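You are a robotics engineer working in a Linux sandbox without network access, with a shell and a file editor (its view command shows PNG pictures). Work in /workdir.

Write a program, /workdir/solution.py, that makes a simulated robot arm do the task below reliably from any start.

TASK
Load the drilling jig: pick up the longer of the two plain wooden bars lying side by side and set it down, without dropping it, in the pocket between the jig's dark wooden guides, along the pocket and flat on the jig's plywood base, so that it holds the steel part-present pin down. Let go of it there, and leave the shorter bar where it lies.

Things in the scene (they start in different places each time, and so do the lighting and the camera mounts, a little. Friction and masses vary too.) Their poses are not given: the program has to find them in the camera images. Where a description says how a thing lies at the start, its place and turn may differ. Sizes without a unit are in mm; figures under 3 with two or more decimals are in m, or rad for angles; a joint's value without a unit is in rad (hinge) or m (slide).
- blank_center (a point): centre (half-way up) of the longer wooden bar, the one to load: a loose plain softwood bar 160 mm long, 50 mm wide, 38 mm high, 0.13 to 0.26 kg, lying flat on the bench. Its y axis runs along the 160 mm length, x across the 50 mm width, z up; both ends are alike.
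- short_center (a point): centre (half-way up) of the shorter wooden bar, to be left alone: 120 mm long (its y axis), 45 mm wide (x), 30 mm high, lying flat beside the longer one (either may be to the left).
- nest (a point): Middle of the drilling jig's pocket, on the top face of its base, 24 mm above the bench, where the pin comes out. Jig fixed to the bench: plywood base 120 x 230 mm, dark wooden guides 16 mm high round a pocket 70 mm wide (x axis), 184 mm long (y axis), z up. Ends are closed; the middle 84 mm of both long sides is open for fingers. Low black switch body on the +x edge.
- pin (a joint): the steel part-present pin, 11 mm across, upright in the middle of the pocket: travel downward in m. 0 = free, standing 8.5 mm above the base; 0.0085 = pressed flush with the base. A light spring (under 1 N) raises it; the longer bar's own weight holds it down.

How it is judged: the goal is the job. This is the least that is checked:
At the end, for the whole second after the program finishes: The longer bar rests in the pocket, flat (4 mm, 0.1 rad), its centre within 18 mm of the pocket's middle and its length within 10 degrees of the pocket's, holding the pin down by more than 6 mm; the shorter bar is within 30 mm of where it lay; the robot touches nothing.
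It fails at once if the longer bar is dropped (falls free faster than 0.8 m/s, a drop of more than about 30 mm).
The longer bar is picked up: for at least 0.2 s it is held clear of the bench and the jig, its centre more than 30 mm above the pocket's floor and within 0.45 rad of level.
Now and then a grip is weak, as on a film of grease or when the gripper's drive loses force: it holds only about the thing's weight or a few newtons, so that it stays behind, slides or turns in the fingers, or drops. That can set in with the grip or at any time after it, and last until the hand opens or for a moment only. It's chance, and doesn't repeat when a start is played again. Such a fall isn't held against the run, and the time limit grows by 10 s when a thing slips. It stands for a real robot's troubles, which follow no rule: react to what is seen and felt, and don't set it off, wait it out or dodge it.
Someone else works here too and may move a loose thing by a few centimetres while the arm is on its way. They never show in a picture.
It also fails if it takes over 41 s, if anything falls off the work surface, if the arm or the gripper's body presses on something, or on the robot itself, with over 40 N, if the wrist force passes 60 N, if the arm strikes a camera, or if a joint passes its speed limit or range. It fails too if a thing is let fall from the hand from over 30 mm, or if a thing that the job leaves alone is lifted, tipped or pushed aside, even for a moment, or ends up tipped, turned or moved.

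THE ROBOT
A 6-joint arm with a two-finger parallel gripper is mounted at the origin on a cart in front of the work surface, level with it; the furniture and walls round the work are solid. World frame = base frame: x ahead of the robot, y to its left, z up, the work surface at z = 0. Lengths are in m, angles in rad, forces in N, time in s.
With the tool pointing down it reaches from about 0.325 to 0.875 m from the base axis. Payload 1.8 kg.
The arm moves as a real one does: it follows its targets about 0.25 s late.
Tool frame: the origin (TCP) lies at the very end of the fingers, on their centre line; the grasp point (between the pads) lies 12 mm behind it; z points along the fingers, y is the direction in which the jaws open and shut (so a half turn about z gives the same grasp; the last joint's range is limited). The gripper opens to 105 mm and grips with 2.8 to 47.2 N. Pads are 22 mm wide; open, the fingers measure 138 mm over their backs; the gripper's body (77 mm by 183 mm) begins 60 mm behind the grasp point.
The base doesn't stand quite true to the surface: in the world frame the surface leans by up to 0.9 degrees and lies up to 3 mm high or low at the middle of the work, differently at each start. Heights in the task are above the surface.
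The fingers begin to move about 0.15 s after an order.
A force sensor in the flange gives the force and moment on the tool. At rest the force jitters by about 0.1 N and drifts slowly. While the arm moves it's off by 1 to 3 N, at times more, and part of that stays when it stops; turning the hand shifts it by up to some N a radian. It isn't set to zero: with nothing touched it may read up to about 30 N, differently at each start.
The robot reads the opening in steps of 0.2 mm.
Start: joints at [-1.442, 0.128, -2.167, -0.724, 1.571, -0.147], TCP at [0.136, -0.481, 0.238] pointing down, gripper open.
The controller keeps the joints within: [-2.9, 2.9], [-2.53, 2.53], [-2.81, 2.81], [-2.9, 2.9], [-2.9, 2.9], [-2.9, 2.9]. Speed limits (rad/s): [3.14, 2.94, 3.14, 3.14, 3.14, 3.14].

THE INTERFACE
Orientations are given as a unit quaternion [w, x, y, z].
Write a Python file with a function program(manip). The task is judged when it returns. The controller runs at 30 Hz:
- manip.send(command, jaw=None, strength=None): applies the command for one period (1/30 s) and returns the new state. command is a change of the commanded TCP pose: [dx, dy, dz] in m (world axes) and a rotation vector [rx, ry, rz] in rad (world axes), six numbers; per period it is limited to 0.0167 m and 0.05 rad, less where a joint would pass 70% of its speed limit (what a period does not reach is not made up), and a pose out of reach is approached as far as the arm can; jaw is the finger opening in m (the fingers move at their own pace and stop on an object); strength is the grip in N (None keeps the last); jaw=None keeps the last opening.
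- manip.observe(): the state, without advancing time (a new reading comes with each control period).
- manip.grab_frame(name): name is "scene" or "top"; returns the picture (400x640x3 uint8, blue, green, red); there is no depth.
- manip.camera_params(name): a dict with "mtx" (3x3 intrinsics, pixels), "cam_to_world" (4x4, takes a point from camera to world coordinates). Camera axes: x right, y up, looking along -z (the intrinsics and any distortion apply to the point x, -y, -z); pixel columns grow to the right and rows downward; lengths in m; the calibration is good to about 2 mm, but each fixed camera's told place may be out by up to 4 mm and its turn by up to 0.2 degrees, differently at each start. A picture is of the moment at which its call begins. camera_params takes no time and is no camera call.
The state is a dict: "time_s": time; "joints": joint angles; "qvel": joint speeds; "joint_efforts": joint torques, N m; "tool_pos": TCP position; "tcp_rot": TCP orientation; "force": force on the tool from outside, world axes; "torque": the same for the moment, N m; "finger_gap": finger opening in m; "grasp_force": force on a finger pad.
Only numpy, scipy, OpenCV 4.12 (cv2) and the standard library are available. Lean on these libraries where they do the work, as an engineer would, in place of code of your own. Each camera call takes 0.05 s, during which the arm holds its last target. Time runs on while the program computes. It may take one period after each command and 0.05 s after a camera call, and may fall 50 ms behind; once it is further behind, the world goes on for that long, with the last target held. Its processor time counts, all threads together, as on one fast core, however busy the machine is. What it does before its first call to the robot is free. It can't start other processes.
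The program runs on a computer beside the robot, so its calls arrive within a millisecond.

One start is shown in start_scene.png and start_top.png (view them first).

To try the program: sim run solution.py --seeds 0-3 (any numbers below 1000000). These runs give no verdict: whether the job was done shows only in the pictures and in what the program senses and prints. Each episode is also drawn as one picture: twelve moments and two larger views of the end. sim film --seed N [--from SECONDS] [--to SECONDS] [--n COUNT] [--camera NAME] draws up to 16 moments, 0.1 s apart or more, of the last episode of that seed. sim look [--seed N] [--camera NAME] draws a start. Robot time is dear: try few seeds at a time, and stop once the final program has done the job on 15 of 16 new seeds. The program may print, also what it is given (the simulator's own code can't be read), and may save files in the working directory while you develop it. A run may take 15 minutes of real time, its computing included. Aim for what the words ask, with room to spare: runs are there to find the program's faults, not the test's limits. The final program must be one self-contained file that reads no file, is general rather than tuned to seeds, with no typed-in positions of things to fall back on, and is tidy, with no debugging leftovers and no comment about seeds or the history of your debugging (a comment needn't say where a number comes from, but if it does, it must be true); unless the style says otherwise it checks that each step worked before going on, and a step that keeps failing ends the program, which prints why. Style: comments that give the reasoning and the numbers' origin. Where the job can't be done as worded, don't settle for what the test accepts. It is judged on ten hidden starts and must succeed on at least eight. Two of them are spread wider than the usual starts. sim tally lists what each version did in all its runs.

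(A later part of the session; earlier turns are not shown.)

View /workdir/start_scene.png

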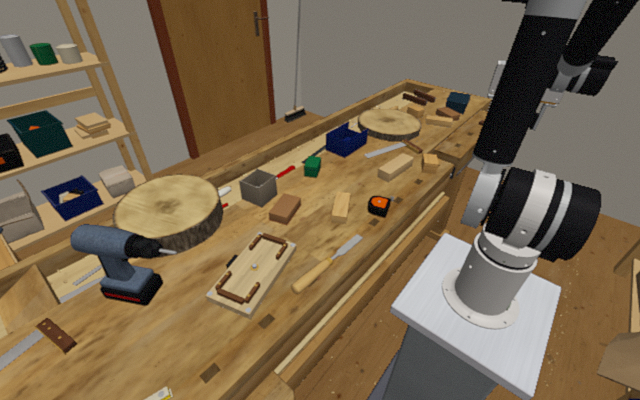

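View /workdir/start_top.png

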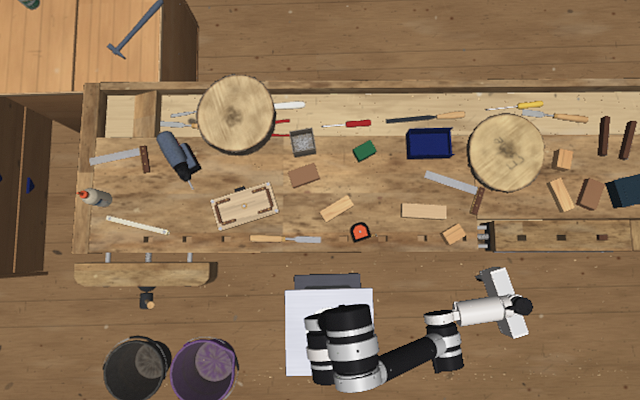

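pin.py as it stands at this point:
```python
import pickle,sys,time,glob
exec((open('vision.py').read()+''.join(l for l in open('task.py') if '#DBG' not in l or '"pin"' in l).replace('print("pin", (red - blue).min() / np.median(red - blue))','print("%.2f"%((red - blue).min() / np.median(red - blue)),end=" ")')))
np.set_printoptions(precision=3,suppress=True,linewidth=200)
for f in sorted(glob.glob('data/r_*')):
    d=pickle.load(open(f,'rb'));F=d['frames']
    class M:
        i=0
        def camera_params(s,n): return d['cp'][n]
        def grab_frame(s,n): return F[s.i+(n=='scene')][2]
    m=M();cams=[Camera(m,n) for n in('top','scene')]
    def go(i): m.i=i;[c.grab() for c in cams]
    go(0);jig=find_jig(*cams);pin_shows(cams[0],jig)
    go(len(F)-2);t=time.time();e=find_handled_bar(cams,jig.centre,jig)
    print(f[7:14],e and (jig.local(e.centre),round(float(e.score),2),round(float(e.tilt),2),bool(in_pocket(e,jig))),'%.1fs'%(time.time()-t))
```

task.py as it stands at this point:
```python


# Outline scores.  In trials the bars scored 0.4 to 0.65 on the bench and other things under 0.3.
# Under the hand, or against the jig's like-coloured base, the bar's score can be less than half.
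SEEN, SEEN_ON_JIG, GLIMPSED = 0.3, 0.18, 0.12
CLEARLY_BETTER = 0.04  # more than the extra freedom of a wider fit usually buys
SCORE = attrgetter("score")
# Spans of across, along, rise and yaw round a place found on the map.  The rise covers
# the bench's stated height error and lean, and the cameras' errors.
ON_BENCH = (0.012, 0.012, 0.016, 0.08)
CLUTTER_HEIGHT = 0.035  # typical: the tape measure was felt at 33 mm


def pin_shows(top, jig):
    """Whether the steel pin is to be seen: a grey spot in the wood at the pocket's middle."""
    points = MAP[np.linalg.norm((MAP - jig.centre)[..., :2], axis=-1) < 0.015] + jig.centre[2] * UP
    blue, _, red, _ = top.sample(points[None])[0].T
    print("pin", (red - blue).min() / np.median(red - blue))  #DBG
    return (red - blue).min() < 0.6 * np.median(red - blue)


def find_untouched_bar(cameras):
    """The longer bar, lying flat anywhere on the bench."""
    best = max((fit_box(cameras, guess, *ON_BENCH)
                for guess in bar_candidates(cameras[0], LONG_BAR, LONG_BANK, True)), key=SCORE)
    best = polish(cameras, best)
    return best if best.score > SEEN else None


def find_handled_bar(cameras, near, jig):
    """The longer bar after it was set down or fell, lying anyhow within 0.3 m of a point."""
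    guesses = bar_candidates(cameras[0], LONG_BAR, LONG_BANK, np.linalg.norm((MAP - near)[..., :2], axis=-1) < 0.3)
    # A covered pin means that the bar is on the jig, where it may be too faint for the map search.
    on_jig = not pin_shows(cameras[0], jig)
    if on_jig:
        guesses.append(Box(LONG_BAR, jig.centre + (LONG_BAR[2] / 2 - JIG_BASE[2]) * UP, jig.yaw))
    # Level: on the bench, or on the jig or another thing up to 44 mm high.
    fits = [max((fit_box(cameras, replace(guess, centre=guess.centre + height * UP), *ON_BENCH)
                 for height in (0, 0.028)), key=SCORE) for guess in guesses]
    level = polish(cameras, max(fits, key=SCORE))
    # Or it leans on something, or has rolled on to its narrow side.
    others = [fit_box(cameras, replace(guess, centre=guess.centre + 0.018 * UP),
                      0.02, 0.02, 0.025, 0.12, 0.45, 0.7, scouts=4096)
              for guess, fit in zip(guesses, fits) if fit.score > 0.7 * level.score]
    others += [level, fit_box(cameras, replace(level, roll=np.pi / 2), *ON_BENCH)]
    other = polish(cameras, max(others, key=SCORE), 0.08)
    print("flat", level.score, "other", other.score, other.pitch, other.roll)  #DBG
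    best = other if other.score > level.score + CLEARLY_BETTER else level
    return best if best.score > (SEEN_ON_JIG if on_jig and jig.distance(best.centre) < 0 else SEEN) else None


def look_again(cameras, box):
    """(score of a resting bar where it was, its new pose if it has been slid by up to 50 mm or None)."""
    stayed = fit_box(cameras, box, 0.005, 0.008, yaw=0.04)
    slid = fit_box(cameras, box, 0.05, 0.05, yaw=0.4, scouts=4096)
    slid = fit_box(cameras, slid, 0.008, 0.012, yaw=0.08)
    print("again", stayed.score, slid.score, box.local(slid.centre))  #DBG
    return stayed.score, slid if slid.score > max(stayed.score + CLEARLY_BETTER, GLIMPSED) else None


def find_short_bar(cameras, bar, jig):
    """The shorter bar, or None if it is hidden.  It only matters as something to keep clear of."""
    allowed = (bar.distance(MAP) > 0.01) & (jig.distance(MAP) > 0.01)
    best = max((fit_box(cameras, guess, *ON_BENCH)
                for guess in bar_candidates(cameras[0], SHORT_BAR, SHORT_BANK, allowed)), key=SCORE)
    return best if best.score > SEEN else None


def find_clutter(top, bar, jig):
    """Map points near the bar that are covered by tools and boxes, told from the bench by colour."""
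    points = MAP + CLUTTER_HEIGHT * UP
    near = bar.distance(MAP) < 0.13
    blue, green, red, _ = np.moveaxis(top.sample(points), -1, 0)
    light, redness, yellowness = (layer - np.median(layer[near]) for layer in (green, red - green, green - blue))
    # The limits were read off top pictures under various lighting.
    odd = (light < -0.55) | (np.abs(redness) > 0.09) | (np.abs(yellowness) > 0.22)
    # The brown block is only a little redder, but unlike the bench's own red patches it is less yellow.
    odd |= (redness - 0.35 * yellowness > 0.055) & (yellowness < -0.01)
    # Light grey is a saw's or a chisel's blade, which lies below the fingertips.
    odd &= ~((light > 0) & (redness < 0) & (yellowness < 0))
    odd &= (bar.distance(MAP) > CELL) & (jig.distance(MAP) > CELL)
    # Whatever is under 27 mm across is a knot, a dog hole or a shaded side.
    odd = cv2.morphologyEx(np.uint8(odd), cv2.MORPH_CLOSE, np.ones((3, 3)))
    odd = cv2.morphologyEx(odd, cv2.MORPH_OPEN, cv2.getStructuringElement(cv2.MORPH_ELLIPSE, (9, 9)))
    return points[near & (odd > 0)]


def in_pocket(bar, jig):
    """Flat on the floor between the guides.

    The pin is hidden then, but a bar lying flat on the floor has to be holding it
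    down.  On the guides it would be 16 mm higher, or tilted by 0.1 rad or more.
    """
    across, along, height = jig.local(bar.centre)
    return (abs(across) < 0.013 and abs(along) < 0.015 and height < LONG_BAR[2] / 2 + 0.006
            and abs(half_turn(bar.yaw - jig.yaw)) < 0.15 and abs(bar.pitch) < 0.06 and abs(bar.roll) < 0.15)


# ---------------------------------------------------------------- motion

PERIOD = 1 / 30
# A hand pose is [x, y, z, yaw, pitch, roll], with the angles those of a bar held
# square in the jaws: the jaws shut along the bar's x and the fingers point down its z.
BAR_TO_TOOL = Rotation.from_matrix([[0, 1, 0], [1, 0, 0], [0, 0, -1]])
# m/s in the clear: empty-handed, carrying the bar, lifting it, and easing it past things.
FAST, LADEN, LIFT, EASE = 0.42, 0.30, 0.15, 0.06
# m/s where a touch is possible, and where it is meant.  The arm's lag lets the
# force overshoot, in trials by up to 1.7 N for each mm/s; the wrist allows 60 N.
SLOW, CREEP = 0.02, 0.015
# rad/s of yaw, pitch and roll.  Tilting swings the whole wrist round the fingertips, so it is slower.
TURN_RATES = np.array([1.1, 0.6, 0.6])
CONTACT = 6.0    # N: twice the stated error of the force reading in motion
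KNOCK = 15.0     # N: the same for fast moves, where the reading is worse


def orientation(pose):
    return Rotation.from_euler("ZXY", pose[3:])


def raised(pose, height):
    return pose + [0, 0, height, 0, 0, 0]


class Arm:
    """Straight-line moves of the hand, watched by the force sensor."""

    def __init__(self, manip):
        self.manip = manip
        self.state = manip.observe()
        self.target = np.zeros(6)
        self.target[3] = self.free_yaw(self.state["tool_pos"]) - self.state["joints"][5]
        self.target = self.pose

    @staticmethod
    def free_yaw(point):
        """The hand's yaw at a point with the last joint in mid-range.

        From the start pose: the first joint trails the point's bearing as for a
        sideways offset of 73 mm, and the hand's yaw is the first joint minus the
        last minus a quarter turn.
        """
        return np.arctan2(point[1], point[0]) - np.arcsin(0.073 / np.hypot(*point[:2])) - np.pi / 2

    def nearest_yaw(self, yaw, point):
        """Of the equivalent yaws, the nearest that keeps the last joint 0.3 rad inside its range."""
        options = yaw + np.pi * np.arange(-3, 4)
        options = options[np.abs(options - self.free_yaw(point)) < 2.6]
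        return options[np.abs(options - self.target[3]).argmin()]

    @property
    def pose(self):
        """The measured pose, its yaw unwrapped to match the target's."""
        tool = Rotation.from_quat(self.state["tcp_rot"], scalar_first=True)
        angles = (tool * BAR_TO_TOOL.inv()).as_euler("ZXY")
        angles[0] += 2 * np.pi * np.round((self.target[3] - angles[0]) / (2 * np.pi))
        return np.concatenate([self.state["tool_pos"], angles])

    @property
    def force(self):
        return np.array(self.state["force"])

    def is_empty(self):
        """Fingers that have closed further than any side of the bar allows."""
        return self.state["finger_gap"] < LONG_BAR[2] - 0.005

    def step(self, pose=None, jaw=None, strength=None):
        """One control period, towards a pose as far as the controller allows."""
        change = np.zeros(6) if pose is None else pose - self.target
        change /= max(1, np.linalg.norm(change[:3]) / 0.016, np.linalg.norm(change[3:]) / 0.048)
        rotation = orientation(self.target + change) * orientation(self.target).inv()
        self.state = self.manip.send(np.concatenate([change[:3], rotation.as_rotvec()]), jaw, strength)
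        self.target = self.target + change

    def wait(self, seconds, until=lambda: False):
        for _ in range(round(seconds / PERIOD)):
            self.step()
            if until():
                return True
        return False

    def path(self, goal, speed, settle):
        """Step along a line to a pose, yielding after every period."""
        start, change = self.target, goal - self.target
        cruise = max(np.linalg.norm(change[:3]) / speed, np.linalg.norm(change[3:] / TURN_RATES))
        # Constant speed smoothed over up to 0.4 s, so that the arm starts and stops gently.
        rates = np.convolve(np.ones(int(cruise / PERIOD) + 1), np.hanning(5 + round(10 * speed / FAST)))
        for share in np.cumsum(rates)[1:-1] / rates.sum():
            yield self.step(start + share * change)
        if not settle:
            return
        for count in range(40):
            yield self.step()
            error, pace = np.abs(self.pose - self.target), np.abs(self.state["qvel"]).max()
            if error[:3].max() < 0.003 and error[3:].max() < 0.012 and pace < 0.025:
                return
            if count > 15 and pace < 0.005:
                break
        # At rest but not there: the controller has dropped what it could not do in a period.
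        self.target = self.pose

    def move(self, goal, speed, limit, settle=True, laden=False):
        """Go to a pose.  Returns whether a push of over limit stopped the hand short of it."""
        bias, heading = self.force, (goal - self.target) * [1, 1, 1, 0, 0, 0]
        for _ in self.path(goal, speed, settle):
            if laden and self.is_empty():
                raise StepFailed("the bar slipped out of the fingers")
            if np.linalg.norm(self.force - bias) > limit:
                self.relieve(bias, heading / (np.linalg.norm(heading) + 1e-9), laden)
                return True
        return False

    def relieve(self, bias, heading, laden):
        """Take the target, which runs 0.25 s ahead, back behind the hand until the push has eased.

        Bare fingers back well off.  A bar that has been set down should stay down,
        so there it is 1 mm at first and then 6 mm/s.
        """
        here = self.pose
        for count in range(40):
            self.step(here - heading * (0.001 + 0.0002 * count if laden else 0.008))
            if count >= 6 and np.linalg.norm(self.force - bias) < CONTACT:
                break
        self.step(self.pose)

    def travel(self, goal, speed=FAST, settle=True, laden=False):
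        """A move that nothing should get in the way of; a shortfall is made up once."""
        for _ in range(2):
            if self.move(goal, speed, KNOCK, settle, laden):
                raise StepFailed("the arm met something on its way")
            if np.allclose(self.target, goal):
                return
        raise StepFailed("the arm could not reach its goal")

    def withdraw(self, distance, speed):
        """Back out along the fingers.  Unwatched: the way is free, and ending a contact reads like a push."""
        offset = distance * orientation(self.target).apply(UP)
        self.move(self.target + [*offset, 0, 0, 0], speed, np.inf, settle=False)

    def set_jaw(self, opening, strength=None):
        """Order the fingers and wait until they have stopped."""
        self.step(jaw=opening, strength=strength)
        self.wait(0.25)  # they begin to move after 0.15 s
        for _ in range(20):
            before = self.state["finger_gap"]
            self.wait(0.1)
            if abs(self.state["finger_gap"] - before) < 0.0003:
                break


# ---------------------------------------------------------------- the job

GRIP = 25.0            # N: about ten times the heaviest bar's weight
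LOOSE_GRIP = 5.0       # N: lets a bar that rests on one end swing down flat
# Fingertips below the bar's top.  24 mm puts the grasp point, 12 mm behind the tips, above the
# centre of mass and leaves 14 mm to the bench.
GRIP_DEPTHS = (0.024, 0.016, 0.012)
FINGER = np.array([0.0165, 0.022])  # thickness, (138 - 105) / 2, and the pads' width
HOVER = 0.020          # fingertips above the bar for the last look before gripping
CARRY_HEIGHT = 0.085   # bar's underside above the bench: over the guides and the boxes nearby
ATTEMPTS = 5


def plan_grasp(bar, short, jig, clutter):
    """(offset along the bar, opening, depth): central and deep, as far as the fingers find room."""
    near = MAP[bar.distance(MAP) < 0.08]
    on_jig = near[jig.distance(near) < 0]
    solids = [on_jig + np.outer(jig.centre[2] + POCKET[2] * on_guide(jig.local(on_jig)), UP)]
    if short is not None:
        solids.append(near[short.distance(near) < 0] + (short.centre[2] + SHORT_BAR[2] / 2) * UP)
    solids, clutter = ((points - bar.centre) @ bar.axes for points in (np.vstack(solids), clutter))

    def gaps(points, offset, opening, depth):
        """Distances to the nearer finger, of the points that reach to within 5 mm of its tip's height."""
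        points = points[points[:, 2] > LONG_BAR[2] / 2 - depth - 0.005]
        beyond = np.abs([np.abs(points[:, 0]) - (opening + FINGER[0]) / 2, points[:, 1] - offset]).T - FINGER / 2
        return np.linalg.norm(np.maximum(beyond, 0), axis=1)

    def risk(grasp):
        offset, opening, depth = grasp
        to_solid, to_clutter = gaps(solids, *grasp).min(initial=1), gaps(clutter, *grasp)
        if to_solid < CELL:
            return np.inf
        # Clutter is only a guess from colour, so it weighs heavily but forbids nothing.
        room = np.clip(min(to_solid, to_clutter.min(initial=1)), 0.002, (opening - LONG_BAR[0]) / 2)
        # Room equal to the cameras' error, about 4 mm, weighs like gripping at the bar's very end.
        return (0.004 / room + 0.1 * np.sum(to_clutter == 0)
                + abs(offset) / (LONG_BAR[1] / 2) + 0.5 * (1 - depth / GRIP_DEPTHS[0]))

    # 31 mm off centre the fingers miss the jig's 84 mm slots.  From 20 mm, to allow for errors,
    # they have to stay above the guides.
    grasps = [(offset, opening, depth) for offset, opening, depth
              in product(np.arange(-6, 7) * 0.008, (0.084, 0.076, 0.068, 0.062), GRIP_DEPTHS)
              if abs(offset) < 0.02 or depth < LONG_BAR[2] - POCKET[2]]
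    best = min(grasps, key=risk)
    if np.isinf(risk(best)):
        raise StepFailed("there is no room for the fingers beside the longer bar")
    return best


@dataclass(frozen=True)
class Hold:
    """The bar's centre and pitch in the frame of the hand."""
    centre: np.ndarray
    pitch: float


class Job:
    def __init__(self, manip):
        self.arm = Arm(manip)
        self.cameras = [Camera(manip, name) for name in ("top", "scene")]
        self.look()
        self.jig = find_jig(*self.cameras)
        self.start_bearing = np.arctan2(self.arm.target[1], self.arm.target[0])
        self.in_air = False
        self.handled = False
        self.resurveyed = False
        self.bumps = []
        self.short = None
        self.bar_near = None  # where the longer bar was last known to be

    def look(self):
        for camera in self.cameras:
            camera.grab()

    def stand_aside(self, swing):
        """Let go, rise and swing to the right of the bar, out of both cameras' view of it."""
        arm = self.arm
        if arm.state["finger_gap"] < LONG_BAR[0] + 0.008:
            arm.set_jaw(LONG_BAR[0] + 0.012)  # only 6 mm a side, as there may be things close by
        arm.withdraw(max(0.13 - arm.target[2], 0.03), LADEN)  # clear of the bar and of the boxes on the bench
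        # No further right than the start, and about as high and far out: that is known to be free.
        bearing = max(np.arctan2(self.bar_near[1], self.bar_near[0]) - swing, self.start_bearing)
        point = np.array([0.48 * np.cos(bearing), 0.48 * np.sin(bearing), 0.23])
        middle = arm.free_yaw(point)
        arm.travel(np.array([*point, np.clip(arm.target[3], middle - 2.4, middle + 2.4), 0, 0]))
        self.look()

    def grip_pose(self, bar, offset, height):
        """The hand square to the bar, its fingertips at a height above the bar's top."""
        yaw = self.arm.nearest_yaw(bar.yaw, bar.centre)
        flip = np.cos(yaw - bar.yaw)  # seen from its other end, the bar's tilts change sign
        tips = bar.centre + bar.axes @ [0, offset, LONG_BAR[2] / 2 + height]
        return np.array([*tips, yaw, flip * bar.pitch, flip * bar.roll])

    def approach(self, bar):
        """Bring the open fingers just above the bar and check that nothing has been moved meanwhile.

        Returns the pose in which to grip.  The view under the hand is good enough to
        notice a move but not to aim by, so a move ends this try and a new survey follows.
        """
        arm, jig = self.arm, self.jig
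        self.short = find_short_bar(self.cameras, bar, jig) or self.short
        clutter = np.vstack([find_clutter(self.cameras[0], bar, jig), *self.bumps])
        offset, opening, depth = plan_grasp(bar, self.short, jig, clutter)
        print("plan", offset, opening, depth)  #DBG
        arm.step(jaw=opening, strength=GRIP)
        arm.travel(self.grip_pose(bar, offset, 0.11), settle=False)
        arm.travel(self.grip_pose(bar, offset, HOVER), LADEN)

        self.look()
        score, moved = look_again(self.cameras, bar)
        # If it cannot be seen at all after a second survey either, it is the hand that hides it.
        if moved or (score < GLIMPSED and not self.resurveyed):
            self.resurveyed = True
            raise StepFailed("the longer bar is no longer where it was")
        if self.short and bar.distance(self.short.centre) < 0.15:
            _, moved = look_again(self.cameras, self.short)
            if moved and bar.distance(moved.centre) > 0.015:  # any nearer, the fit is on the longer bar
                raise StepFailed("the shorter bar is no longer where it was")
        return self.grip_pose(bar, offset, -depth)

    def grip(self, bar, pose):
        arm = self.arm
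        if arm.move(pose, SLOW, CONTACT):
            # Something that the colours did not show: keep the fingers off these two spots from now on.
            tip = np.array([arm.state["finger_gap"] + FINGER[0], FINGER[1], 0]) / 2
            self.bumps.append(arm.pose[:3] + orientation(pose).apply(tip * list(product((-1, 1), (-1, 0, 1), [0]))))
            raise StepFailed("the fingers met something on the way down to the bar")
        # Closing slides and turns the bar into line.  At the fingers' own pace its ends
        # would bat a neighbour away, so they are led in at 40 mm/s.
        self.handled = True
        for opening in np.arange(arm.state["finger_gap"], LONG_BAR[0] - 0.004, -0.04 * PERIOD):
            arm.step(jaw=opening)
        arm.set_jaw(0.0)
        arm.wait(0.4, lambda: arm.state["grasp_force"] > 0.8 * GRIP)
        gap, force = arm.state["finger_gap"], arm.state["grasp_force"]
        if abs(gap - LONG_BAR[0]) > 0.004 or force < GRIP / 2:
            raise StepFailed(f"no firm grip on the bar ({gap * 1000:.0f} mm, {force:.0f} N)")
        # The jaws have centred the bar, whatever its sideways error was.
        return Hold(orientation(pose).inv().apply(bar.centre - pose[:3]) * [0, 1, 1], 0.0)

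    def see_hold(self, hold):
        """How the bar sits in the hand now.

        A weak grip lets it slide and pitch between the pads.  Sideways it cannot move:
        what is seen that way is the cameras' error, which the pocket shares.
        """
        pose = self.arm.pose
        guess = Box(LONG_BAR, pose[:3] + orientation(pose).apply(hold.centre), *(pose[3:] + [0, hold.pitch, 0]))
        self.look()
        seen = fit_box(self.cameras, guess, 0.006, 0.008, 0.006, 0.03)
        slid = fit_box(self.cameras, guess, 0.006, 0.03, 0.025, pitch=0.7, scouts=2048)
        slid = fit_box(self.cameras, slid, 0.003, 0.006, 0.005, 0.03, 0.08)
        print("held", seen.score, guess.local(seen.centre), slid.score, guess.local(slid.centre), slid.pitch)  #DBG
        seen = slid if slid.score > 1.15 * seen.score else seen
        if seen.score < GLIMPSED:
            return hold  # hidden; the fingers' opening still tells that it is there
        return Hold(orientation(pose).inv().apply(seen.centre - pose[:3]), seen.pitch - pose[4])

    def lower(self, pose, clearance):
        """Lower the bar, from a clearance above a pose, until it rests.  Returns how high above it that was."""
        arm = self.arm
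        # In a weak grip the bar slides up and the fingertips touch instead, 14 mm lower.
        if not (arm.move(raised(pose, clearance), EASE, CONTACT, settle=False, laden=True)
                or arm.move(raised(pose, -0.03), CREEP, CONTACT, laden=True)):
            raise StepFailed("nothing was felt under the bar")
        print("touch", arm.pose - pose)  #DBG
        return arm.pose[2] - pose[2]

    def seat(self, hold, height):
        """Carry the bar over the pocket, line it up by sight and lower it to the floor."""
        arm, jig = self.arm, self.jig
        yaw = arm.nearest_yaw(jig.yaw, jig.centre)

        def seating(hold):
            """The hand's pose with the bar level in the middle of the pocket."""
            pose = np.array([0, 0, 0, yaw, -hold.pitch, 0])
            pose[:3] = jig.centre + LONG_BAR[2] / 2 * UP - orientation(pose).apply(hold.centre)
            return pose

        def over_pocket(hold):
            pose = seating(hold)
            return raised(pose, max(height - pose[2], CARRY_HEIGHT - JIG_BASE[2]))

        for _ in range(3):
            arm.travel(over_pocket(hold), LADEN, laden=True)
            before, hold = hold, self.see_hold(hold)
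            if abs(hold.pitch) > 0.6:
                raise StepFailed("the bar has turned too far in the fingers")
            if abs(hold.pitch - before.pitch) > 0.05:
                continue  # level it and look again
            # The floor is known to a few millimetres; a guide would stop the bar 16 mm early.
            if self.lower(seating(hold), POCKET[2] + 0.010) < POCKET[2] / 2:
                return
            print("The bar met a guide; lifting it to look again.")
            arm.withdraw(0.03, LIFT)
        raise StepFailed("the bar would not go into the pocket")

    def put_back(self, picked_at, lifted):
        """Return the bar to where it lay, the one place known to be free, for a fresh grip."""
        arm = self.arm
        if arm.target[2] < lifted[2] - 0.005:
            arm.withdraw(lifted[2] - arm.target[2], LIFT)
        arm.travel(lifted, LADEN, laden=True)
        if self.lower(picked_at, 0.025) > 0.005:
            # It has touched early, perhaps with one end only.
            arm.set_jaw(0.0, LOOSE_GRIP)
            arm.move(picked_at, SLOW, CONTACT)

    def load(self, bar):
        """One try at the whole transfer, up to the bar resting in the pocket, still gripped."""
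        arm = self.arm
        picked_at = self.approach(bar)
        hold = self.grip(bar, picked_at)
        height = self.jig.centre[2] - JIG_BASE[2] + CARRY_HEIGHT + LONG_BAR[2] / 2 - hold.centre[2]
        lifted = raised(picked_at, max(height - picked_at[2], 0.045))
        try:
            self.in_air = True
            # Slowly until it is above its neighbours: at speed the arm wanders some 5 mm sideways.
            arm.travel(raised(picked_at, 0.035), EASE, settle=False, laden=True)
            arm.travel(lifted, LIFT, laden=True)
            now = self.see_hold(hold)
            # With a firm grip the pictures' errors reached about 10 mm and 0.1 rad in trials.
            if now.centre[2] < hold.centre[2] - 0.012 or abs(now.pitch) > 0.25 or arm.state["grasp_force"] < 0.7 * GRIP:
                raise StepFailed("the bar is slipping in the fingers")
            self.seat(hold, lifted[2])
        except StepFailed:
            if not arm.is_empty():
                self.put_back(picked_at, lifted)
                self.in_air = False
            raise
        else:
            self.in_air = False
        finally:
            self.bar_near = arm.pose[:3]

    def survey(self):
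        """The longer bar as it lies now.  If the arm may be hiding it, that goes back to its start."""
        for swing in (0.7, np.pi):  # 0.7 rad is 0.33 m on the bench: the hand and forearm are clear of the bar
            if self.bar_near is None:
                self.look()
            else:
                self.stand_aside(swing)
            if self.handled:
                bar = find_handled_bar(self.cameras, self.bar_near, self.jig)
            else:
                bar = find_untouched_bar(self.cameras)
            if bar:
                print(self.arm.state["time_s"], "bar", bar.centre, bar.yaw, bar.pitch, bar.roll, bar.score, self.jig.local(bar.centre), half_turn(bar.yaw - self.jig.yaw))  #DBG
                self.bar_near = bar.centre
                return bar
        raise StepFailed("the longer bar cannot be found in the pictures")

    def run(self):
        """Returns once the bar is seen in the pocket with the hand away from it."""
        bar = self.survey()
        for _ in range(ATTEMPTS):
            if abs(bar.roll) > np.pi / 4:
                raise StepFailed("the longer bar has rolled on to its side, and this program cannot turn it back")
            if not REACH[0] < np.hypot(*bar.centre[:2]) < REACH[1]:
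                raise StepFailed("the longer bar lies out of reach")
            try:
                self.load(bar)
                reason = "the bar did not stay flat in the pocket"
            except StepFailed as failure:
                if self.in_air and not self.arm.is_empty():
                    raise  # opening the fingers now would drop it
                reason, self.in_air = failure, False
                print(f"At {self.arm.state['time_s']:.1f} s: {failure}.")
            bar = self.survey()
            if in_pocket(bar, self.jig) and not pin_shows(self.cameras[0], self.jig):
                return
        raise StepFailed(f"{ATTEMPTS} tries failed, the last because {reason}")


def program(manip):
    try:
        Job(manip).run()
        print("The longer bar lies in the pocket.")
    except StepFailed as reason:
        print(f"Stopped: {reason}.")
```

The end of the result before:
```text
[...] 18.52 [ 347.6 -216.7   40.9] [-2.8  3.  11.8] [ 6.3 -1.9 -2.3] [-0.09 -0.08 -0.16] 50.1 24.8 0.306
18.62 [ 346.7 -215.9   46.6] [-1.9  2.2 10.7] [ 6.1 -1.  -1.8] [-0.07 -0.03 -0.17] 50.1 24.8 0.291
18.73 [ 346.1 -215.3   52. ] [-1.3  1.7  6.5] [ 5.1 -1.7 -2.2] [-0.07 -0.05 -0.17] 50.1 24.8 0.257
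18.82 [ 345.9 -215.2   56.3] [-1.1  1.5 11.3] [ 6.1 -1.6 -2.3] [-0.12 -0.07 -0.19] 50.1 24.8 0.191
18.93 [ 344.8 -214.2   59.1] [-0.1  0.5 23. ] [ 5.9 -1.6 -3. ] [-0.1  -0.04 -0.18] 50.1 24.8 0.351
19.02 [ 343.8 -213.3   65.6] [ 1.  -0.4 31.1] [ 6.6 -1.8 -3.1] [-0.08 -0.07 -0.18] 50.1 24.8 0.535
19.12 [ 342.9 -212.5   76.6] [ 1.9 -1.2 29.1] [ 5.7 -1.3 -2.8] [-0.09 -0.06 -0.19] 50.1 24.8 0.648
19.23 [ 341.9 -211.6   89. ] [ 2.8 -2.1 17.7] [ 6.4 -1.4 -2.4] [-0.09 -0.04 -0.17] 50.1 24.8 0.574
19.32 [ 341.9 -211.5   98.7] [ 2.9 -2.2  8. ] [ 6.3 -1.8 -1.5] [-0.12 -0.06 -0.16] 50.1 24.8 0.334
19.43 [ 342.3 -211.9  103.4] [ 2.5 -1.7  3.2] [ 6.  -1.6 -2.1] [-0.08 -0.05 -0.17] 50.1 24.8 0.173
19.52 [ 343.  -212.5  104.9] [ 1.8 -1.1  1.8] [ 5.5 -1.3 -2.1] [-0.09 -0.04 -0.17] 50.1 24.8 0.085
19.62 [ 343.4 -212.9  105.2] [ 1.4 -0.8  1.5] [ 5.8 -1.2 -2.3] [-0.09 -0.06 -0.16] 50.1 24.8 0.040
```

```bash
cd /workdir; python3 - <<'E'
def rep(a,b):
    global t
    assert a in t,a
    t=t.replace(a,b)
t=open('task.py').read()
rep('''    # Level: on the bench, or on the jig or another thing up to 44 mm high.
''','''
    def merit(fit):
        """The score, unless the pose is sunk into the jig's base by more than the pictures' error."""
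        sunk = jig.distance(fit.centre) < 0 and jig.local(fit.centre)[2] < LONG_BAR[2] / 2 - 0.006
        return 0 if sunk else fit.score

    # Level: on the bench, or on the jig or another thing up to 44 mm high.
''')
rep("(0, 0.028)), key=SCORE)","(0, 0.028)), key=merit)")
rep("level = polish(cameras, max(fits, key=SCORE))","level = polish(cameras, max(fits, key=merit))")
rep("max(others, key=SCORE)","max(others, key=merit)")
rep("other if other.score > level","other if merit(other) > level")
a=t.index("def in_pocket");b=t.index("# ---------------------------------------------------------------- motion")
t=t[:a]+'''def in_pocket(bar, jig):
    """Flat on the floor between the guides, where its own weight holds the pin down."""
    across, along, rise = np.abs(jig.local(bar.centre) - LONG_BAR[2] / 2 * UP)
    across += LONG_BAR[1] / 2 * abs(half_turn(bar.yaw - jig.yaw))
    side_gap, end_gap = (POCKET - LONG_BAR)[:2] / 2 - [across, along]
    gap = min(side_gap, end_gap)
    # Clear of every guide by more than the pictures' error of about 3 mm, it has nothing to lean on.
    if gap > 0.003:
        return rise < 0.010 and bar.tilt < 0.25
    # Close to one, it must look flat too: on a guide it is 8 mm higher and tilted 0.1 rad, or more.
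    return gap > -0.003 and rise < 0.006 and abs(bar.pitch) < 0.06 and abs(bar.roll) < 0.15


'''+t[b:]
rep('''def look_again(cameras, box):
    """(score of a resting bar where it was, its new pose if it has been slid by up to 50 mm or None)."""''','''def look_again(cameras, box, margin):
    """A resting bar's score where it was, and a place within 50 mm that beats that by margin, or None."""''')
rep("stayed.score + CLEARLY_BETTER, GLIMPSED","stayed.score + margin, GLIMPSED")
rep('''        score, moved = look_again(self.cameras, bar)
        # If it cannot be seen at all after a second survey either, it is the hand that hides it.
''','''        # After a second survey a faint doubt is put down to the hand's hiding the bar.
        margin = CLEARLY_BETTER * (2 if self.resurveyed else 1)
        score, moved = look_again(self.cameras, bar, margin)
''')
rep("look_again(self.cameras, self.short)","look_again(self.cameras, self.short, 2 * CLEARLY_BETTER)")
rep(''' or arm.state["grasp_force"] < 0.7 * GRIP:''',':')
rep('''        self.in_air = False
        self.handled = False
        self.resurveyed = False
        self.bumps = []
        self.short = None
        self.bar_near = None  # where the longer bar was last known to be
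''','''        self.bar_near = None     # where the longer bar was last known to be
        self.short = None        # the shorter bar as last seen
        self.bumps = []          # points at which the fingers have met something
        self.resurveyed = False  # the longer bar was missed under the hand once already
        self.handled = False     # it has been gripped, so it may lie anyhow
        self.in_air = False      # it hangs from the fingers, which must not open
''')
rep('''        """Returns once the bar is seen in the pocket with the hand away from it."""''','''        """Returns the bar once it is seen in the pocket with the hand away from it."""''')
rep("self.jig):\n                return\n","self.jig):\n                return bar\n")
rep('''        Job(manip).run()
        print("The longer bar lies in the pocket.")
    except StepFailed as reason:
        print(f"Stopped: {reason}.")
''','''        job = Job(manip)
        across, along, _ = 1000 * np.abs(job.jig.local(job.run().centre))
    except StepFailed as reason:
        print(f"Stopped: {reason}.")
    else:
        print(f"The longer bar lies in the pocket, {across:.0f} mm across and {along:.0f} mm along from its middle.")
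''')
open('task.py','w').write(t)
E
cat vision.py task.py | grep -v '#DBG' > solution.py; OMP_NUM_THREADS=1 python3 pin.py | grep -v True;  OMP_NUM_THREADS=1 python3 pin.py | grep 28565; python3 -m pyflakes solution.py; awk 'length>120' solution.py; sed -n '250,$p' solution.py
```

```text
-0.09 0.97 0.28565 (array([-0.004, -0.001,  0.017]), 0.25, 0.0, True) 1.7s
FACES = np.array([np.roll([[1, -1, -1], [1, 1, -1], [1, 1, 1], [1, -1, 1]], k, 1) for k in range(3)]) / 2


def outline_score(camera, size, centres, axes, samples):
    """How well each trial pose of a wooden cuboid explains the picture.

    Just inside a face's edges the colour should be the face's own and just
    outside it should differ.  That holds on a darker or a lighter ground alike.
    Stretches hidden by the robot count neither for nor against.
    """
    eye = np.einsum("ni,nij->nj", camera.position - centres, axes)
    corners = FACES * size * np.sign(eye)[:, None, None]
    corners = camera.project(centres[:, None, None] + corners @ axes.transpose(0, 2, 1)[:, None])
    edges = np.roll(corners, -1, 2) - corners
    lengths = np.linalg.norm(edges, axis=-1) + 1e-6
    normals = edges[..., ::-1] * np.float32([1, -1]) / lengths[..., None]
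    depths = ((corners - corners.mean(2, keepdims=True)) * normals).sum(-1)
    normals *= np.sign(depths)[..., None]
    # A face under 4 pixels thick has no clean colour of its own and counts less.
    weights = lengths * np.clip(np.abs(depths).min(-1, keepdims=True) - 1, 0, 1)

    points = corners[..., None, :] + edges[..., None, :] * np.linspace(0.05, 0.95, samples, dtype=np.float32)[:, None]
    inside = camera.read(points - normals[..., None, :])
    outside = camera.read(points + normals[..., None, :])
    wood = inside[..., 3] + 1e-6
    colour = np.einsum("nfesc,nfes->nfc", inside[..., :3], wood) / wood.sum((2, 3))[..., None]

    def unlike(pixels):
        gap = pixels[..., :3] - colour[:, :, None, None]
        gap = np.sqrt(np.einsum("...c,...c->...", gap, gap))
        return gap / (gap + 0.15)  # 0.15: about the faintest contrast of bar against bench

    evidence = ((unlike(outside) - unlike(inside)) * wood * outside[..., 3]).mean(-1)
    # The light comes from above.  A side lighter than the top means that the model's side
    # lies on the real top, one face's width off, so that side earns nothing.
    top_green = np.take_along_axis(colour[..., 1], np.abs(axes[:, 2]).argmax(1)[:, None], 1)
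    evidence *= np.clip(1 + (top_green - colour[..., 1]) / 0.1, 0, 1)[..., None]
    return (evidence * weights).sum((1, 2)) / (weights.sum((1, 2)) + 1e-6)


def fit_box(cameras, guess, across=0.0, along=0.0, rise=0.0, yaw=0.0, pitch=0.0, roll=0.0,
            scouts=256, samples=10):
    """Fit a cuboid to the cameras' pictures within the given spans either side of a guess."""
    spans = np.array([across, along, rise, yaw, pitch, roll])
    start = np.array([*guess.centre, guess.yaw, guess.pitch, guess.roll])
    free = block_diag(turn(guess.yaw).T, np.eye(3))[spans > 0]

    def score(trials):
        poses = start + trials @ free
        axes = Rotation.from_euler("ZXY", poses[:, 3:]).as_matrix()
        return np.mean([outline_score(c, guess.size, poses[:, :3], axes, samples) for c in cameras], 0)

    offset, best = maximise(score, spans[spans > 0], scouts)
    pose = start + offset @ free
    return Box(guess.size, pose[:3], *pose[3:], score=best)


def polish(cameras, box, tilt=0.0):
    """A narrow, closely sampled fit after a wide one, which is only good to a few millimetres."""
    return fit_box(cameras, box, 0.006, 0.006, 0.006, 0.05, tilt, 2 * tilt, samples=28)


def bar_candidates(top, size, bank, allowed):
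    """Likely places of a bar in the top picture: a rectangle of edges round a plain wooden inside."""
    view = top.sample(MAP + size[2] * UP)
    dx, dy = (cv2.Sobel(view, -1, *order, scale=1 / 8)[..., :3] for order in ((0, 1), (1, 0)))
    # Edge direction as a doubled angle, so that either polarity counts; strong edges saturate.
    energy = (dx * dx + dy * dy).sum(-1)
    cos2, sin2 = (part.sum(-1) / (energy + 0.04 ** 2) for part in (dx * dx - dy * dy, 2 * dx * dy))
    busy = energy / (energy + 0.04 ** 2) + 1 - view[..., 3]
    peaks = map_peaks(bank, [cos2, sin2, busy], allowed, 3)
    return [Box(size, point + size[2] / 2 * UP, yaw) for point, yaw in peaks]


# Outline scores.  In trials the bars scored 0.4 to 0.65 on the bench and other things under 0.3.
# Under the hand, or against the jig's like-coloured base, the bar's score can be less than half.
SEEN, SEEN_ON_JIG, GLIMPSED = 0.3, 0.18, 0.12
CLEARLY_BETTER = 0.04  # more than the extra freedom of a wider fit usually buys
SCORE = attrgetter("score")
# Spans of across, along, rise and yaw round a place found on the map.  The rise covers
# the bench's stated height error and lean, and the cameras' errors.
ON_BENCH = (0.012, 0.012, 0.016, 0.08)
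CLUTTER_HEIGHT = 0.035  # typical: the tape measure was felt at 33 mm


def pin_shows(top, jig):
    """Whether the steel pin is to be seen: a grey spot in the wood at the pocket's middle."""
    points = MAP[np.linalg.norm((MAP - jig.centre)[..., :2], axis=-1) < 0.015] + jig.centre[2] * UP
    blue, _, red, _ = top.sample(points[None])[0].T
    return (red - blue).min() < 0.6 * np.median(red - blue)


def find_untouched_bar(cameras):
    """The longer bar, lying flat anywhere on the bench."""
    best = max((fit_box(cameras, guess, *ON_BENCH)
                for guess in bar_candidates(cameras[0], LONG_BAR, LONG_BANK, True)), key=SCORE)
    best = polish(cameras, best)
    return best if best.score > SEEN else None


def find_handled_bar(cameras, near, jig):
    """The longer bar after it was set down or fell, lying anyhow within 0.3 m of a point."""
    guesses = bar_candidates(cameras[0], LONG_BAR, LONG_BANK, np.linalg.norm((MAP - near)[..., :2], axis=-1) < 0.3)
    # A covered pin means that the bar is on the jig, where it may be too faint for the map search.
    on_jig = not pin_shows(cameras[0], jig)
    if on_jig:
        guesses.append(Box(LONG_BAR, jig.centre + (LONG_BAR[2] / 2 - JIG_BASE[2]) * UP, jig.yaw))

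    def merit(fit):
        """The score, unless the pose is sunk into the jig's base by more than the pictures' error."""
        sunk = jig.distance(fit.centre) < 0 and jig.local(fit.centre)[2] < LONG_BAR[2] / 2 - 0.006
        return 0 if sunk else fit.score

    # Level: on the bench, or on the jig or another thing up to 44 mm high.
    fits = [max((fit_box(cameras, replace(guess, centre=guess.centre + height * UP), *ON_BENCH)
                 for height in (0, 0.028)), key=merit) for guess in guesses]
    level = polish(cameras, max(fits, key=merit))
    # Or it leans on something, or has rolled on to its narrow side.
    others = [fit_box(cameras, replace(guess, centre=guess.centre + 0.018 * UP),
                      0.02, 0.02, 0.025, 0.12, 0.45, 0.7, scouts=4096)
              for guess, fit in zip(guesses, fits) if fit.score > 0.7 * level.score]
    others += [level, fit_box(cameras, replace(level, roll=np.pi / 2), *ON_BENCH)]
    other = polish(cameras, max(others, key=merit), 0.08)
    best = other if merit(other) > level.score + CLEARLY_BETTER else level
    return best if best.score > (SEEN_ON_JIG if on_jig and jig.distance(best.centre) < 0 else SEEN) else None


def look_again(cameras, box, margin):
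    """A resting bar's score where it was, and a place within 50 mm that beats that by margin, or None."""
    stayed = fit_box(cameras, box, 0.005, 0.008, yaw=0.04)
    slid = fit_box(cameras, box, 0.05, 0.05, yaw=0.4, scouts=4096)
    slid = fit_box(cameras, slid, 0.008, 0.012, yaw=0.08)
    return stayed.score, slid if slid.score > max(stayed.score + margin, GLIMPSED) else None


def find_short_bar(cameras, bar, jig):
    """The shorter bar, or None if it is hidden.  It only matters as something to keep clear of."""
    allowed = (bar.distance(MAP) > 0.01) & (jig.distance(MAP) > 0.01)
    best = max((fit_box(cameras, guess, *ON_BENCH)
                for guess in bar_candidates(cameras[0], SHORT_BAR, SHORT_BANK, allowed)), key=SCORE)
    return best if best.score > SEEN else None


def find_clutter(top, bar, jig):
    """Map points near the bar that are covered by tools and boxes, told from the bench by colour."""
    points = MAP + CLUTTER_HEIGHT * UP
    near = bar.distance(MAP) < 0.13
    blue, green, red, _ = np.moveaxis(top.sample(points), -1, 0)
    light, redness, yellowness = (layer - np.median(layer[near]) for layer in (green, red - green, green - blue))
    # The limits were read off top pictures under various lighting.
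    odd = (light < -0.55) | (np.abs(redness) > 0.09) | (np.abs(yellowness) > 0.22)
    # The brown block is only a little redder, but unlike the bench's own red patches it is less yellow.
    odd |= (redness - 0.35 * yellowness > 0.055) & (yellowness < -0.01)
    # Light grey is a saw's or a chisel's blade, which lies below the fingertips.
    odd &= ~((light > 0) & (redness < 0) & (yellowness < 0))
    odd &= (bar.distance(MAP) > CELL) & (jig.distance(MAP) > CELL)
    # Whatever is under 27 mm across is a knot, a dog hole or a shaded side.
    odd = cv2.morphologyEx(np.uint8(odd), cv2.MORPH_CLOSE, np.ones((3, 3)))
    odd = cv2.morphologyEx(odd, cv2.MORPH_OPEN, cv2.getStructuringElement(cv2.MORPH_ELLIPSE, (9, 9)))
    return points[near & (odd > 0)]


def in_pocket(bar, jig):
    """Flat on the floor between the guides, where its own weight holds the pin down."""
    across, along, rise = np.abs(jig.local(bar.centre) - LONG_BAR[2] / 2 * UP)
    across += LONG_BAR[1] / 2 * abs(half_turn(bar.yaw - jig.yaw))
    side_gap, end_gap = (POCKET - LONG_BAR)[:2] / 2 - [across, along]
    gap = min(side_gap, end_gap)
    # Clear of every guide by more than the pictures' error of about 3 mm, it has nothing to lean on.
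    if gap > 0.003:
        return rise < 0.010 and bar.tilt < 0.25
    # Close to one, it must look flat too: on a guide it is 8 mm higher and tilted 0.1 rad, or more.
    return gap > -0.003 and rise < 0.006 and abs(bar.pitch) < 0.06 and abs(bar.roll) < 0.15


# ---------------------------------------------------------------- motion

PERIOD = 1 / 30
# A hand pose is [x, y, z, yaw, pitch, roll], with the angles those of a bar held
# square in the jaws: the jaws shut along the bar's x and the fingers point down its z.
BAR_TO_TOOL = Rotation.from_matrix([[0, 1, 0], [1, 0, 0], [0, 0, -1]])
# m/s in the clear: empty-handed, carrying the bar, lifting it, and easing it past things.
FAST, LADEN, LIFT, EASE = 0.42, 0.30, 0.15, 0.06
# m/s where a touch is possible, and where it is meant.  The arm's lag lets the
# force overshoot, in trials by up to 1.7 N for each mm/s; the wrist allows 60 N.
SLOW, CREEP = 0.02, 0.015
# rad/s of yaw, pitch and roll.  Tilting swings the whole wrist round the fingertips, so it is slower.
TURN_RATES = np.array([1.1, 0.6, 0.6])
CONTACT = 6.0    # N: twice the stated error of the force reading in motion
KNOCK = 15.0     # N: the same for fast moves, where the reading is worse


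def orientation(pose):
    return Rotation.from_euler("ZXY", pose[3:])


def raised(pose, height):
    return pose + [0, 0, height, 0, 0, 0]


class Arm:
    """Straight-line moves of the hand, watched by the force sensor."""

    def __init__(self, manip):
        self.manip = manip
        self.state = manip.observe()
        self.target = np.zeros(6)
        self.target[3] = self.free_yaw(self.state["tool_pos"]) - self.state["joints"][5]
        self.target = self.pose

    @staticmethod
    def free_yaw(point):
        """The hand's yaw at a point with the last joint in mid-range.

        From the start pose: the first joint trails the point's bearing as for a
        sideways offset of 73 mm, and the hand's yaw is the first joint minus the
        last minus a quarter turn.
        """
        return np.arctan2(point[1], point[0]) - np.arcsin(0.073 / np.hypot(*point[:2])) - np.pi / 2

    def nearest_yaw(self, yaw, point):
        """Of the equivalent yaws, the nearest that keeps the last joint 0.3 rad inside its range."""
        options = yaw + np.pi * np.arange(-3, 4)
        options = options[np.abs(options - self.free_yaw(point)) < 2.6]
        return options[np.abs(options - self.target[3]).argmin()]

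    @property
    def pose(self):
        """The measured pose, its yaw unwrapped to match the target's."""
        tool = Rotation.from_quat(self.state["tcp_rot"], scalar_first=True)
        angles = (tool * BAR_TO_TOOL.inv()).as_euler("ZXY")
        angles[0] += 2 * np.pi * np.round((self.target[3] - angles[0]) / (2 * np.pi))
        return np.concatenate([self.state["tool_pos"], angles])

    @property
    def force(self):
        return np.array(self.state["force"])

    def is_empty(self):
        """Fingers that have closed further than any side of the bar allows."""
        return self.state["finger_gap"] < LONG_BAR[2] - 0.005

    def step(self, pose=None, jaw=None, strength=None):
        """One control period, towards a pose as far as the controller allows."""
        change = np.zeros(6) if pose is None else pose - self.target
        change /= max(1, np.linalg.norm(change[:3]) / 0.016, np.linalg.norm(change[3:]) / 0.048)
        rotation = orientation(self.target + change) * orientation(self.target).inv()
        self.state = self.manip.send(np.concatenate([change[:3], rotation.as_rotvec()]), jaw, strength)
        self.target = self.target + change

    def wait(self, seconds, until=lambda: False):
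        for _ in range(round(seconds / PERIOD)):
            self.step()
            if until():
                return True
        return False

    def path(self, goal, speed, settle):
        """Step along a line to a pose, yielding after every period."""
        start, change = self.target, goal - self.target
        cruise = max(np.linalg.norm(change[:3]) / speed, np.linalg.norm(change[3:] / TURN_RATES))
        # Constant speed smoothed over up to 0.4 s, so that the arm starts and stops gently.
        rates = np.convolve(np.ones(int(cruise / PERIOD) + 1), np.hanning(5 + round(10 * speed / FAST)))
        for share in np.cumsum(rates)[1:-1] / rates.sum():
            yield self.step(start + share * change)
        if not settle:
            return
        for count in range(40):
            yield self.step()
            error, pace = np.abs(self.pose - self.target), np.abs(self.state["qvel"]).max()
            if error[:3].max() < 0.003 and error[3:].max() < 0.012 and pace < 0.025:
                return
            if count > 15 and pace < 0.005:
                break
        # At rest but not there: the controller has dropped what it could not do in a period.
        self.target = self.pose

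    def move(self, goal, speed, limit, settle=True, laden=False):
        """Go to a pose.  Returns whether a push of over limit stopped the hand short of it."""
        bias, heading = self.force, (goal - self.target) * [1, 1, 1, 0, 0, 0]
        for _ in self.path(goal, speed, settle):
            if laden and self.is_empty():
                raise StepFailed("the bar slipped out of the fingers")
            if np.linalg.norm(self.force - bias) > limit:
                self.relieve(bias, heading / (np.linalg.norm(heading) + 1e-9), laden)
< truncated lines 287-319 >
...ep(jaw=opening, strength=strength)
        self.wait(0.25)  # they begin to move after 0.15 s
        for _ in range(20):
            before = self.state["finger_gap"]
            self.wait(0.1)
            if abs(self.state["finger_gap"] - before) < 0.0003:
                break


# ---------------------------------------------------------------- the job

GRIP = 25.0            # N: about ten times the heaviest bar's weight
LOOSE_GRIP = 5.0       # N: lets a bar that rests on one end swing down flat
# Fingertips below the bar's top.  24 mm puts the grasp point, 12 mm behind the tips, above the
# centre of mass and leaves 14 mm to the bench.
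GRIP_DEPTHS = (0.024, 0.016, 0.012)
FINGER = np.array([0.0165, 0.022])  # thickness, (138 - 105) / 2, and the pads' width
HOVER = 0.020          # fingertips above the bar for the last look before gripping
CARRY_HEIGHT = 0.085   # bar's underside above the bench: over the guides and the boxes nearby
ATTEMPTS = 5


def plan_grasp(bar, short, jig, clutter):
    """(offset along the bar, opening, depth): central and deep, as far as the fingers find room."""
    near = MAP[bar.distance(MAP) < 0.08]
    on_jig = near[jig.distance(near) < 0]
    solids = [on_jig + np.outer(jig.centre[2] + POCKET[2] * on_guide(jig.local(on_jig)), UP)]
    if short is not None:
        solids.append(near[short.distance(near) < 0] + (short.centre[2] + SHORT_BAR[2] / 2) * UP)
    solids, clutter = ((points - bar.centre) @ bar.axes for points in (np.vstack(solids), clutter))

    def gaps(points, offset, opening, depth):
        """Distances to the nearer finger, of the points that reach to within 5 mm of its tip's height."""
        points = points[points[:, 2] > LONG_BAR[2] / 2 - depth - 0.005]
        beyond = np.abs([np.abs(points[:, 0]) - (opening + FINGER[0]) / 2, points[:, 1] - offset]).T - FINGER / 2
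        return np.linalg.norm(np.maximum(beyond, 0), axis=1)

    def risk(grasp):
        offset, opening, depth = grasp
        to_solid, to_clutter = gaps(solids, *grasp).min(initial=1), gaps(clutter, *grasp)
        if to_solid < CELL:
            return np.inf
        # Clutter is only a guess from colour, so it weighs heavily but forbids nothing.
        room = np.clip(min(to_solid, to_clutter.min(initial=1)), 0.002, (opening - LONG_BAR[0]) / 2)
        # Room equal to the cameras' error, about 4 mm, weighs like gripping at the bar's very end.
        return (0.004 / room + 0.1 * np.sum(to_clutter == 0)
                + abs(offset) / (LONG_BAR[1] / 2) + 0.5 * (1 - depth / GRIP_DEPTHS[0]))

    # 31 mm off centre the fingers miss the jig's 84 mm slots.  From 20 mm, to allow for errors,
    # they have to stay above the guides.
    grasps = [(offset, opening, depth) for offset, opening, depth
              in product(np.arange(-6, 7) * 0.008, (0.084, 0.076, 0.068, 0.062), GRIP_DEPTHS)
              if abs(offset) < 0.02 or depth < LONG_BAR[2] - POCKET[2]]
    best = min(grasps, key=risk)
    if np.isinf(risk(best)):
        raise StepFailed("there is no room for the fingers beside the longer bar")
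    return best


@dataclass(frozen=True)
class Hold:
    """The bar's centre and pitch in the frame of the hand."""
    centre: np.ndarray
    pitch: float


class Job:
    def __init__(self, manip):
        self.arm = Arm(manip)
        self.cameras = [Camera(manip, name) for name in ("top", "scene")]
        self.look()
        self.jig = find_jig(*self.cameras)
        self.start_bearing = np.arctan2(self.arm.target[1], self.arm.target[0])
        self.bar_near = None     # where the longer bar was last known to be
        self.short = None        # the shorter bar as last seen
        self.bumps = []          # points at which the fingers have met something
        self.resurveyed = False  # the longer bar was missed under the hand once already
        self.handled = False     # it has been gripped, so it may lie anyhow
        self.in_air = False      # it hangs from the fingers, which must not open

    def look(self):
        for camera in self.cameras:
            camera.grab()

    def stand_aside(self, swing):
        """Let go, rise and swing to the right of the bar, out of both cameras' view of it."""
        arm = self.arm
        if arm.state["finger_gap"] < LONG_BAR[0] + 0.008:
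            arm.set_jaw(LONG_BAR[0] + 0.012)  # only 6 mm a side, as there may be things close by
        arm.withdraw(max(0.13 - arm.target[2], 0.03), LADEN)  # clear of the bar and of the boxes on the bench
        # No further right than the start, and about as high and far out: that is known to be free.
        bearing = max(np.arctan2(self.bar_near[1], self.bar_near[0]) - swing, self.start_bearing)
        point = np.array([0.48 * np.cos(bearing), 0.48 * np.sin(bearing), 0.23])
        middle = arm.free_yaw(point)
        arm.travel(np.array([*point, np.clip(arm.target[3], middle - 2.4, middle + 2.4), 0, 0]))
        self.look()

    def grip_pose(self, bar, offset, height):
        """The hand square to the bar, its fingertips at a height above the bar's top."""
        yaw = self.arm.nearest_yaw(bar.yaw, bar.centre)
        flip = np.cos(yaw - bar.yaw)  # seen from its other end, the bar's tilts change sign
        tips = bar.centre + bar.axes @ [0, offset, LONG_BAR[2] / 2 + height]
        return np.array([*tips, yaw, flip * bar.pitch, flip * bar.roll])

    def approach(self, bar):
        """Bring the open fingers just above the bar and check that nothing has been moved meanwhile.

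        Returns the pose in which to grip.  The view under the hand is good enough to
        notice a move but not to aim by, so a move ends this try and a new survey follows.
        """
        arm, jig = self.arm, self.jig
        self.short = find_short_bar(self.cameras, bar, jig) or self.short
        clutter = np.vstack([find_clutter(self.cameras[0], bar, jig), *self.bumps])
        offset, opening, depth = plan_grasp(bar, self.short, jig, clutter)
        arm.step(jaw=opening, strength=GRIP)
        arm.travel(self.grip_pose(bar, offset, 0.11), settle=False)
        arm.travel(self.grip_pose(bar, offset, HOVER), LADEN)

        self.look()
        # After a second survey a faint doubt is put down to the hand's hiding the bar.
        margin = CLEARLY_BETTER * (2 if self.resurveyed else 1)
        score, moved = look_again(self.cameras, bar, margin)
        if moved or (score < GLIMPSED and not self.resurveyed):
            self.resurveyed = True
            raise StepFailed("the longer bar is no longer where it was")
        if self.short and bar.distance(self.short.centre) < 0.15:
            _, moved = look_again(self.cameras, self.short, 2 * CLEARLY_BETTER)
            if moved and bar.distance(moved.centre) > 0.015:  # any nearer, the fit is on the longer bar
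                raise StepFailed("the shorter bar is no longer where it was")
        return self.grip_pose(bar, offset, -depth)

    def grip(self, bar, pose):
        arm = self.arm
        if arm.move(pose, SLOW, CONTACT):
            # Something that the colours did not show: keep the fingers off these two spots from now on.
            tip = np.array([arm.state["finger_gap"] + FINGER[0], FINGER[1], 0]) / 2
            self.bumps.append(arm.pose[:3] + orientation(pose).apply(tip * list(product((-1, 1), (-1, 0, 1), [0]))))
            raise StepFailed("the fingers met something on the way down to the bar")
        # Closing slides and turns the bar into line.  At the fingers' own pace its ends
        # would bat a neighbour away, so they are led in at 40 mm/s.
        self.handled = True
        for opening in np.arange(arm.state["finger_gap"], LONG_BAR[0] - 0.004, -0.04 * PERIOD):
            arm.step(jaw=opening)
        arm.set_jaw(0.0)
        arm.wait(0.4, lambda: arm.state["grasp_force"] > 0.8 * GRIP)
        gap, force = arm.state["finger_gap"], arm.state["grasp_force"]
        if abs(gap - LONG_BAR[0]) > 0.004 or force < GRIP / 2:
            raise StepFailed(f"no firm grip on the bar ({gap * 1000:.0f} mm, {force:.0f} N)")
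        # The jaws have centred the bar, whatever its sideways error was.
        return Hold(orientation(pose).inv().apply(bar.centre - pose[:3]) * [0, 1, 1], 0.0)

    def see_hold(self, hold):
        """How the bar sits in the hand now.

        A weak grip lets it slide and pitch between the pads.  Sideways it cannot move:
        what is seen that way is the cameras' error, which the pocket shares.
        """
        pose = self.arm.pose
        guess = Box(LONG_BAR, pose[:3] + orientation(pose).apply(hold.centre), *(pose[3:] + [0, hold.pitch, 0]))
        self.look()
        seen = fit_box(self.cameras, guess, 0.006, 0.008, 0.006, 0.03)
        slid = fit_box(self.cameras, guess, 0.006, 0.03, 0.025, pitch=0.7, scouts=2048)
        slid = fit_box(self.cameras, slid, 0.003, 0.006, 0.005, 0.03, 0.08)
        seen = slid if slid.score > 1.15 * seen.score else seen
        if seen.score < GLIMPSED:
            return hold  # hidden; the fingers' opening still tells that it is there
        return Hold(orientation(pose).inv().apply(seen.centre - pose[:3]), seen.pitch - pose[4])

    def lower(self, pose, clearance):
        """Lower the bar, from a clearance above a pose, until it rests.  Returns how high above it that was."""
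        arm = self.arm
        # In a weak grip the bar slides up and the fingertips touch instead, 14 mm lower.
        if not (arm.move(raised(pose, clearance), EASE, CONTACT, settle=False, laden=True)
                or arm.move(raised(pose, -0.03), CREEP, CONTACT, laden=True)):
            raise StepFailed("nothing was felt under the bar")
        return arm.pose[2] - pose[2]

    def seat(self, hold, height):
        """Carry the bar over the pocket, line it up by sight and lower it to the floor."""
        arm, jig = self.arm, self.jig
        yaw = arm.nearest_yaw(jig.yaw, jig.centre)

        def seating(hold):
            """The hand's pose with the bar level in the middle of the pocket."""
            pose = np.array([0, 0, 0, yaw, -hold.pitch, 0])
            pose[:3] = jig.centre + LONG_BAR[2] / 2 * UP - orientation(pose).apply(hold.centre)
            return pose

        def over_pocket(hold):
            pose = seating(hold)
            return raised(pose, max(height - pose[2], CARRY_HEIGHT - JIG_BASE[2]))

        for _ in range(3):
            arm.travel(over_pocket(hold), LADEN, laden=True)
            before, hold = hold, self.see_hold(hold)
            if abs(hold.pitch) > 0.6:
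                raise StepFailed("the bar has turned too far in the fingers")
            if abs(hold.pitch - before.pitch) > 0.05:
                continue  # level it and look again
            # The floor is known to a few millimetres; a guide would stop the bar 16 mm early.
            if self.lower(seating(hold), POCKET[2] + 0.010) < POCKET[2] / 2:
                return
            print("The bar met a guide; lifting it to look again.")
            arm.withdraw(0.03, LIFT)
        raise StepFailed("the bar would not go into the pocket")

    def put_back(self, picked_at, lifted):
        """Return the bar to where it lay, the one place known to be free, for a fresh grip."""
        arm = self.arm
        if arm.target[2] < lifted[2] - 0.005:
            arm.withdraw(lifted[2] - arm.target[2], LIFT)
        arm.travel(lifted, LADEN, laden=True)
        if self.lower(picked_at, 0.025) > 0.005:
            # It has touched early, perhaps with one end only.
            arm.set_jaw(0.0, LOOSE_GRIP)
            arm.move(picked_at, SLOW, CONTACT)

    def load(self, bar):
        """One try at the whole transfer, up to the bar resting in the pocket, still gripped."""
        arm = self.arm
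        picked_at = self.approach(bar)
        hold = self.grip(bar, picked_at)
        height = self.jig.centre[2] - JIG_BASE[2] + CARRY_HEIGHT + LONG_BAR[2] / 2 - hold.centre[2]
        lifted = raised(picked_at, max(height - picked_at[2], 0.045))
        try:
            self.in_air = True
            # Slowly until it is above its neighbours: at speed the arm wanders some 5 mm sideways.
            arm.travel(raised(picked_at, 0.035), EASE, settle=False, laden=True)
            arm.travel(lifted, LIFT, laden=True)
            now = self.see_hold(hold)
            # With a firm grip the pictures' errors reached about 10 mm and 0.1 rad in trials.
            if now.centre[2] < hold.centre[2] - 0.012 or abs(now.pitch) > 0.25:
                raise StepFailed("the bar is slipping in the fingers")
            self.seat(hold, lifted[2])
        except StepFailed:
            if not arm.is_empty():
                self.put_back(picked_at, lifted)
                self.in_air = False
            raise
        else:
            self.in_air = False
        finally:
            self.bar_near = arm.pose[:3]

    def survey(self):
        """The longer bar as it lies now.  If the arm may be hiding it, that goes back to its start."""
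        for swing in (0.7, np.pi):  # 0.7 rad is 0.33 m on the bench: the hand and forearm are clear of the bar
            if self.bar_near is None:
                self.look()
            else:
                self.stand_aside(swing)
            if self.handled:
                bar = find_handled_bar(self.cameras, self.bar_near, self.jig)
            else:
                bar = find_untouched_bar(self.cameras)
            if bar:
                self.bar_near = bar.centre
                return bar
        raise StepFailed("the longer bar cannot be found in the pictures")

    def run(self):
        """Returns the bar once it is seen in the pocket with the hand away from it."""
        bar = self.survey()
        for _ in range(ATTEMPTS):
            if abs(bar.roll) > np.pi / 4:
                raise StepFailed("the longer bar has rolled on to its side, and this program cannot turn it back")
            if not REACH[0] < np.hypot(*bar.centre[:2]) < REACH[1]:
                raise StepFailed("the longer bar lies out of reach")
            try:
                self.load(bar)
                reason = "the bar did not stay flat in the pocket"
            except StepFailed as failure:
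                if self.in_air and not self.arm.is_empty():
                    raise  # opening the fingers now would drop it
                reason, self.in_air = failure, False
                print(f"At {self.arm.state['time_s']:.1f} s: {failure}.")
            bar = self.survey()
            if in_pocket(bar, self.jig) and not pin_shows(self.cameras[0], self.jig):
                return bar
        raise StepFailed(f"{ATTEMPTS} tries failed, the last because {reason}")


def program(manip):
    try:
        job = Job(manip)
        across, along, _ = 1000 * np.abs(job.jig.local(job.run().centre))
    except StepFailed as reason:
        print(f"Stopped: {reason}.")
    else:
        print(f"The longer bar lies in the pocket, {across:.0f} mm across and {along:.0f} mm along from its middle.")
```

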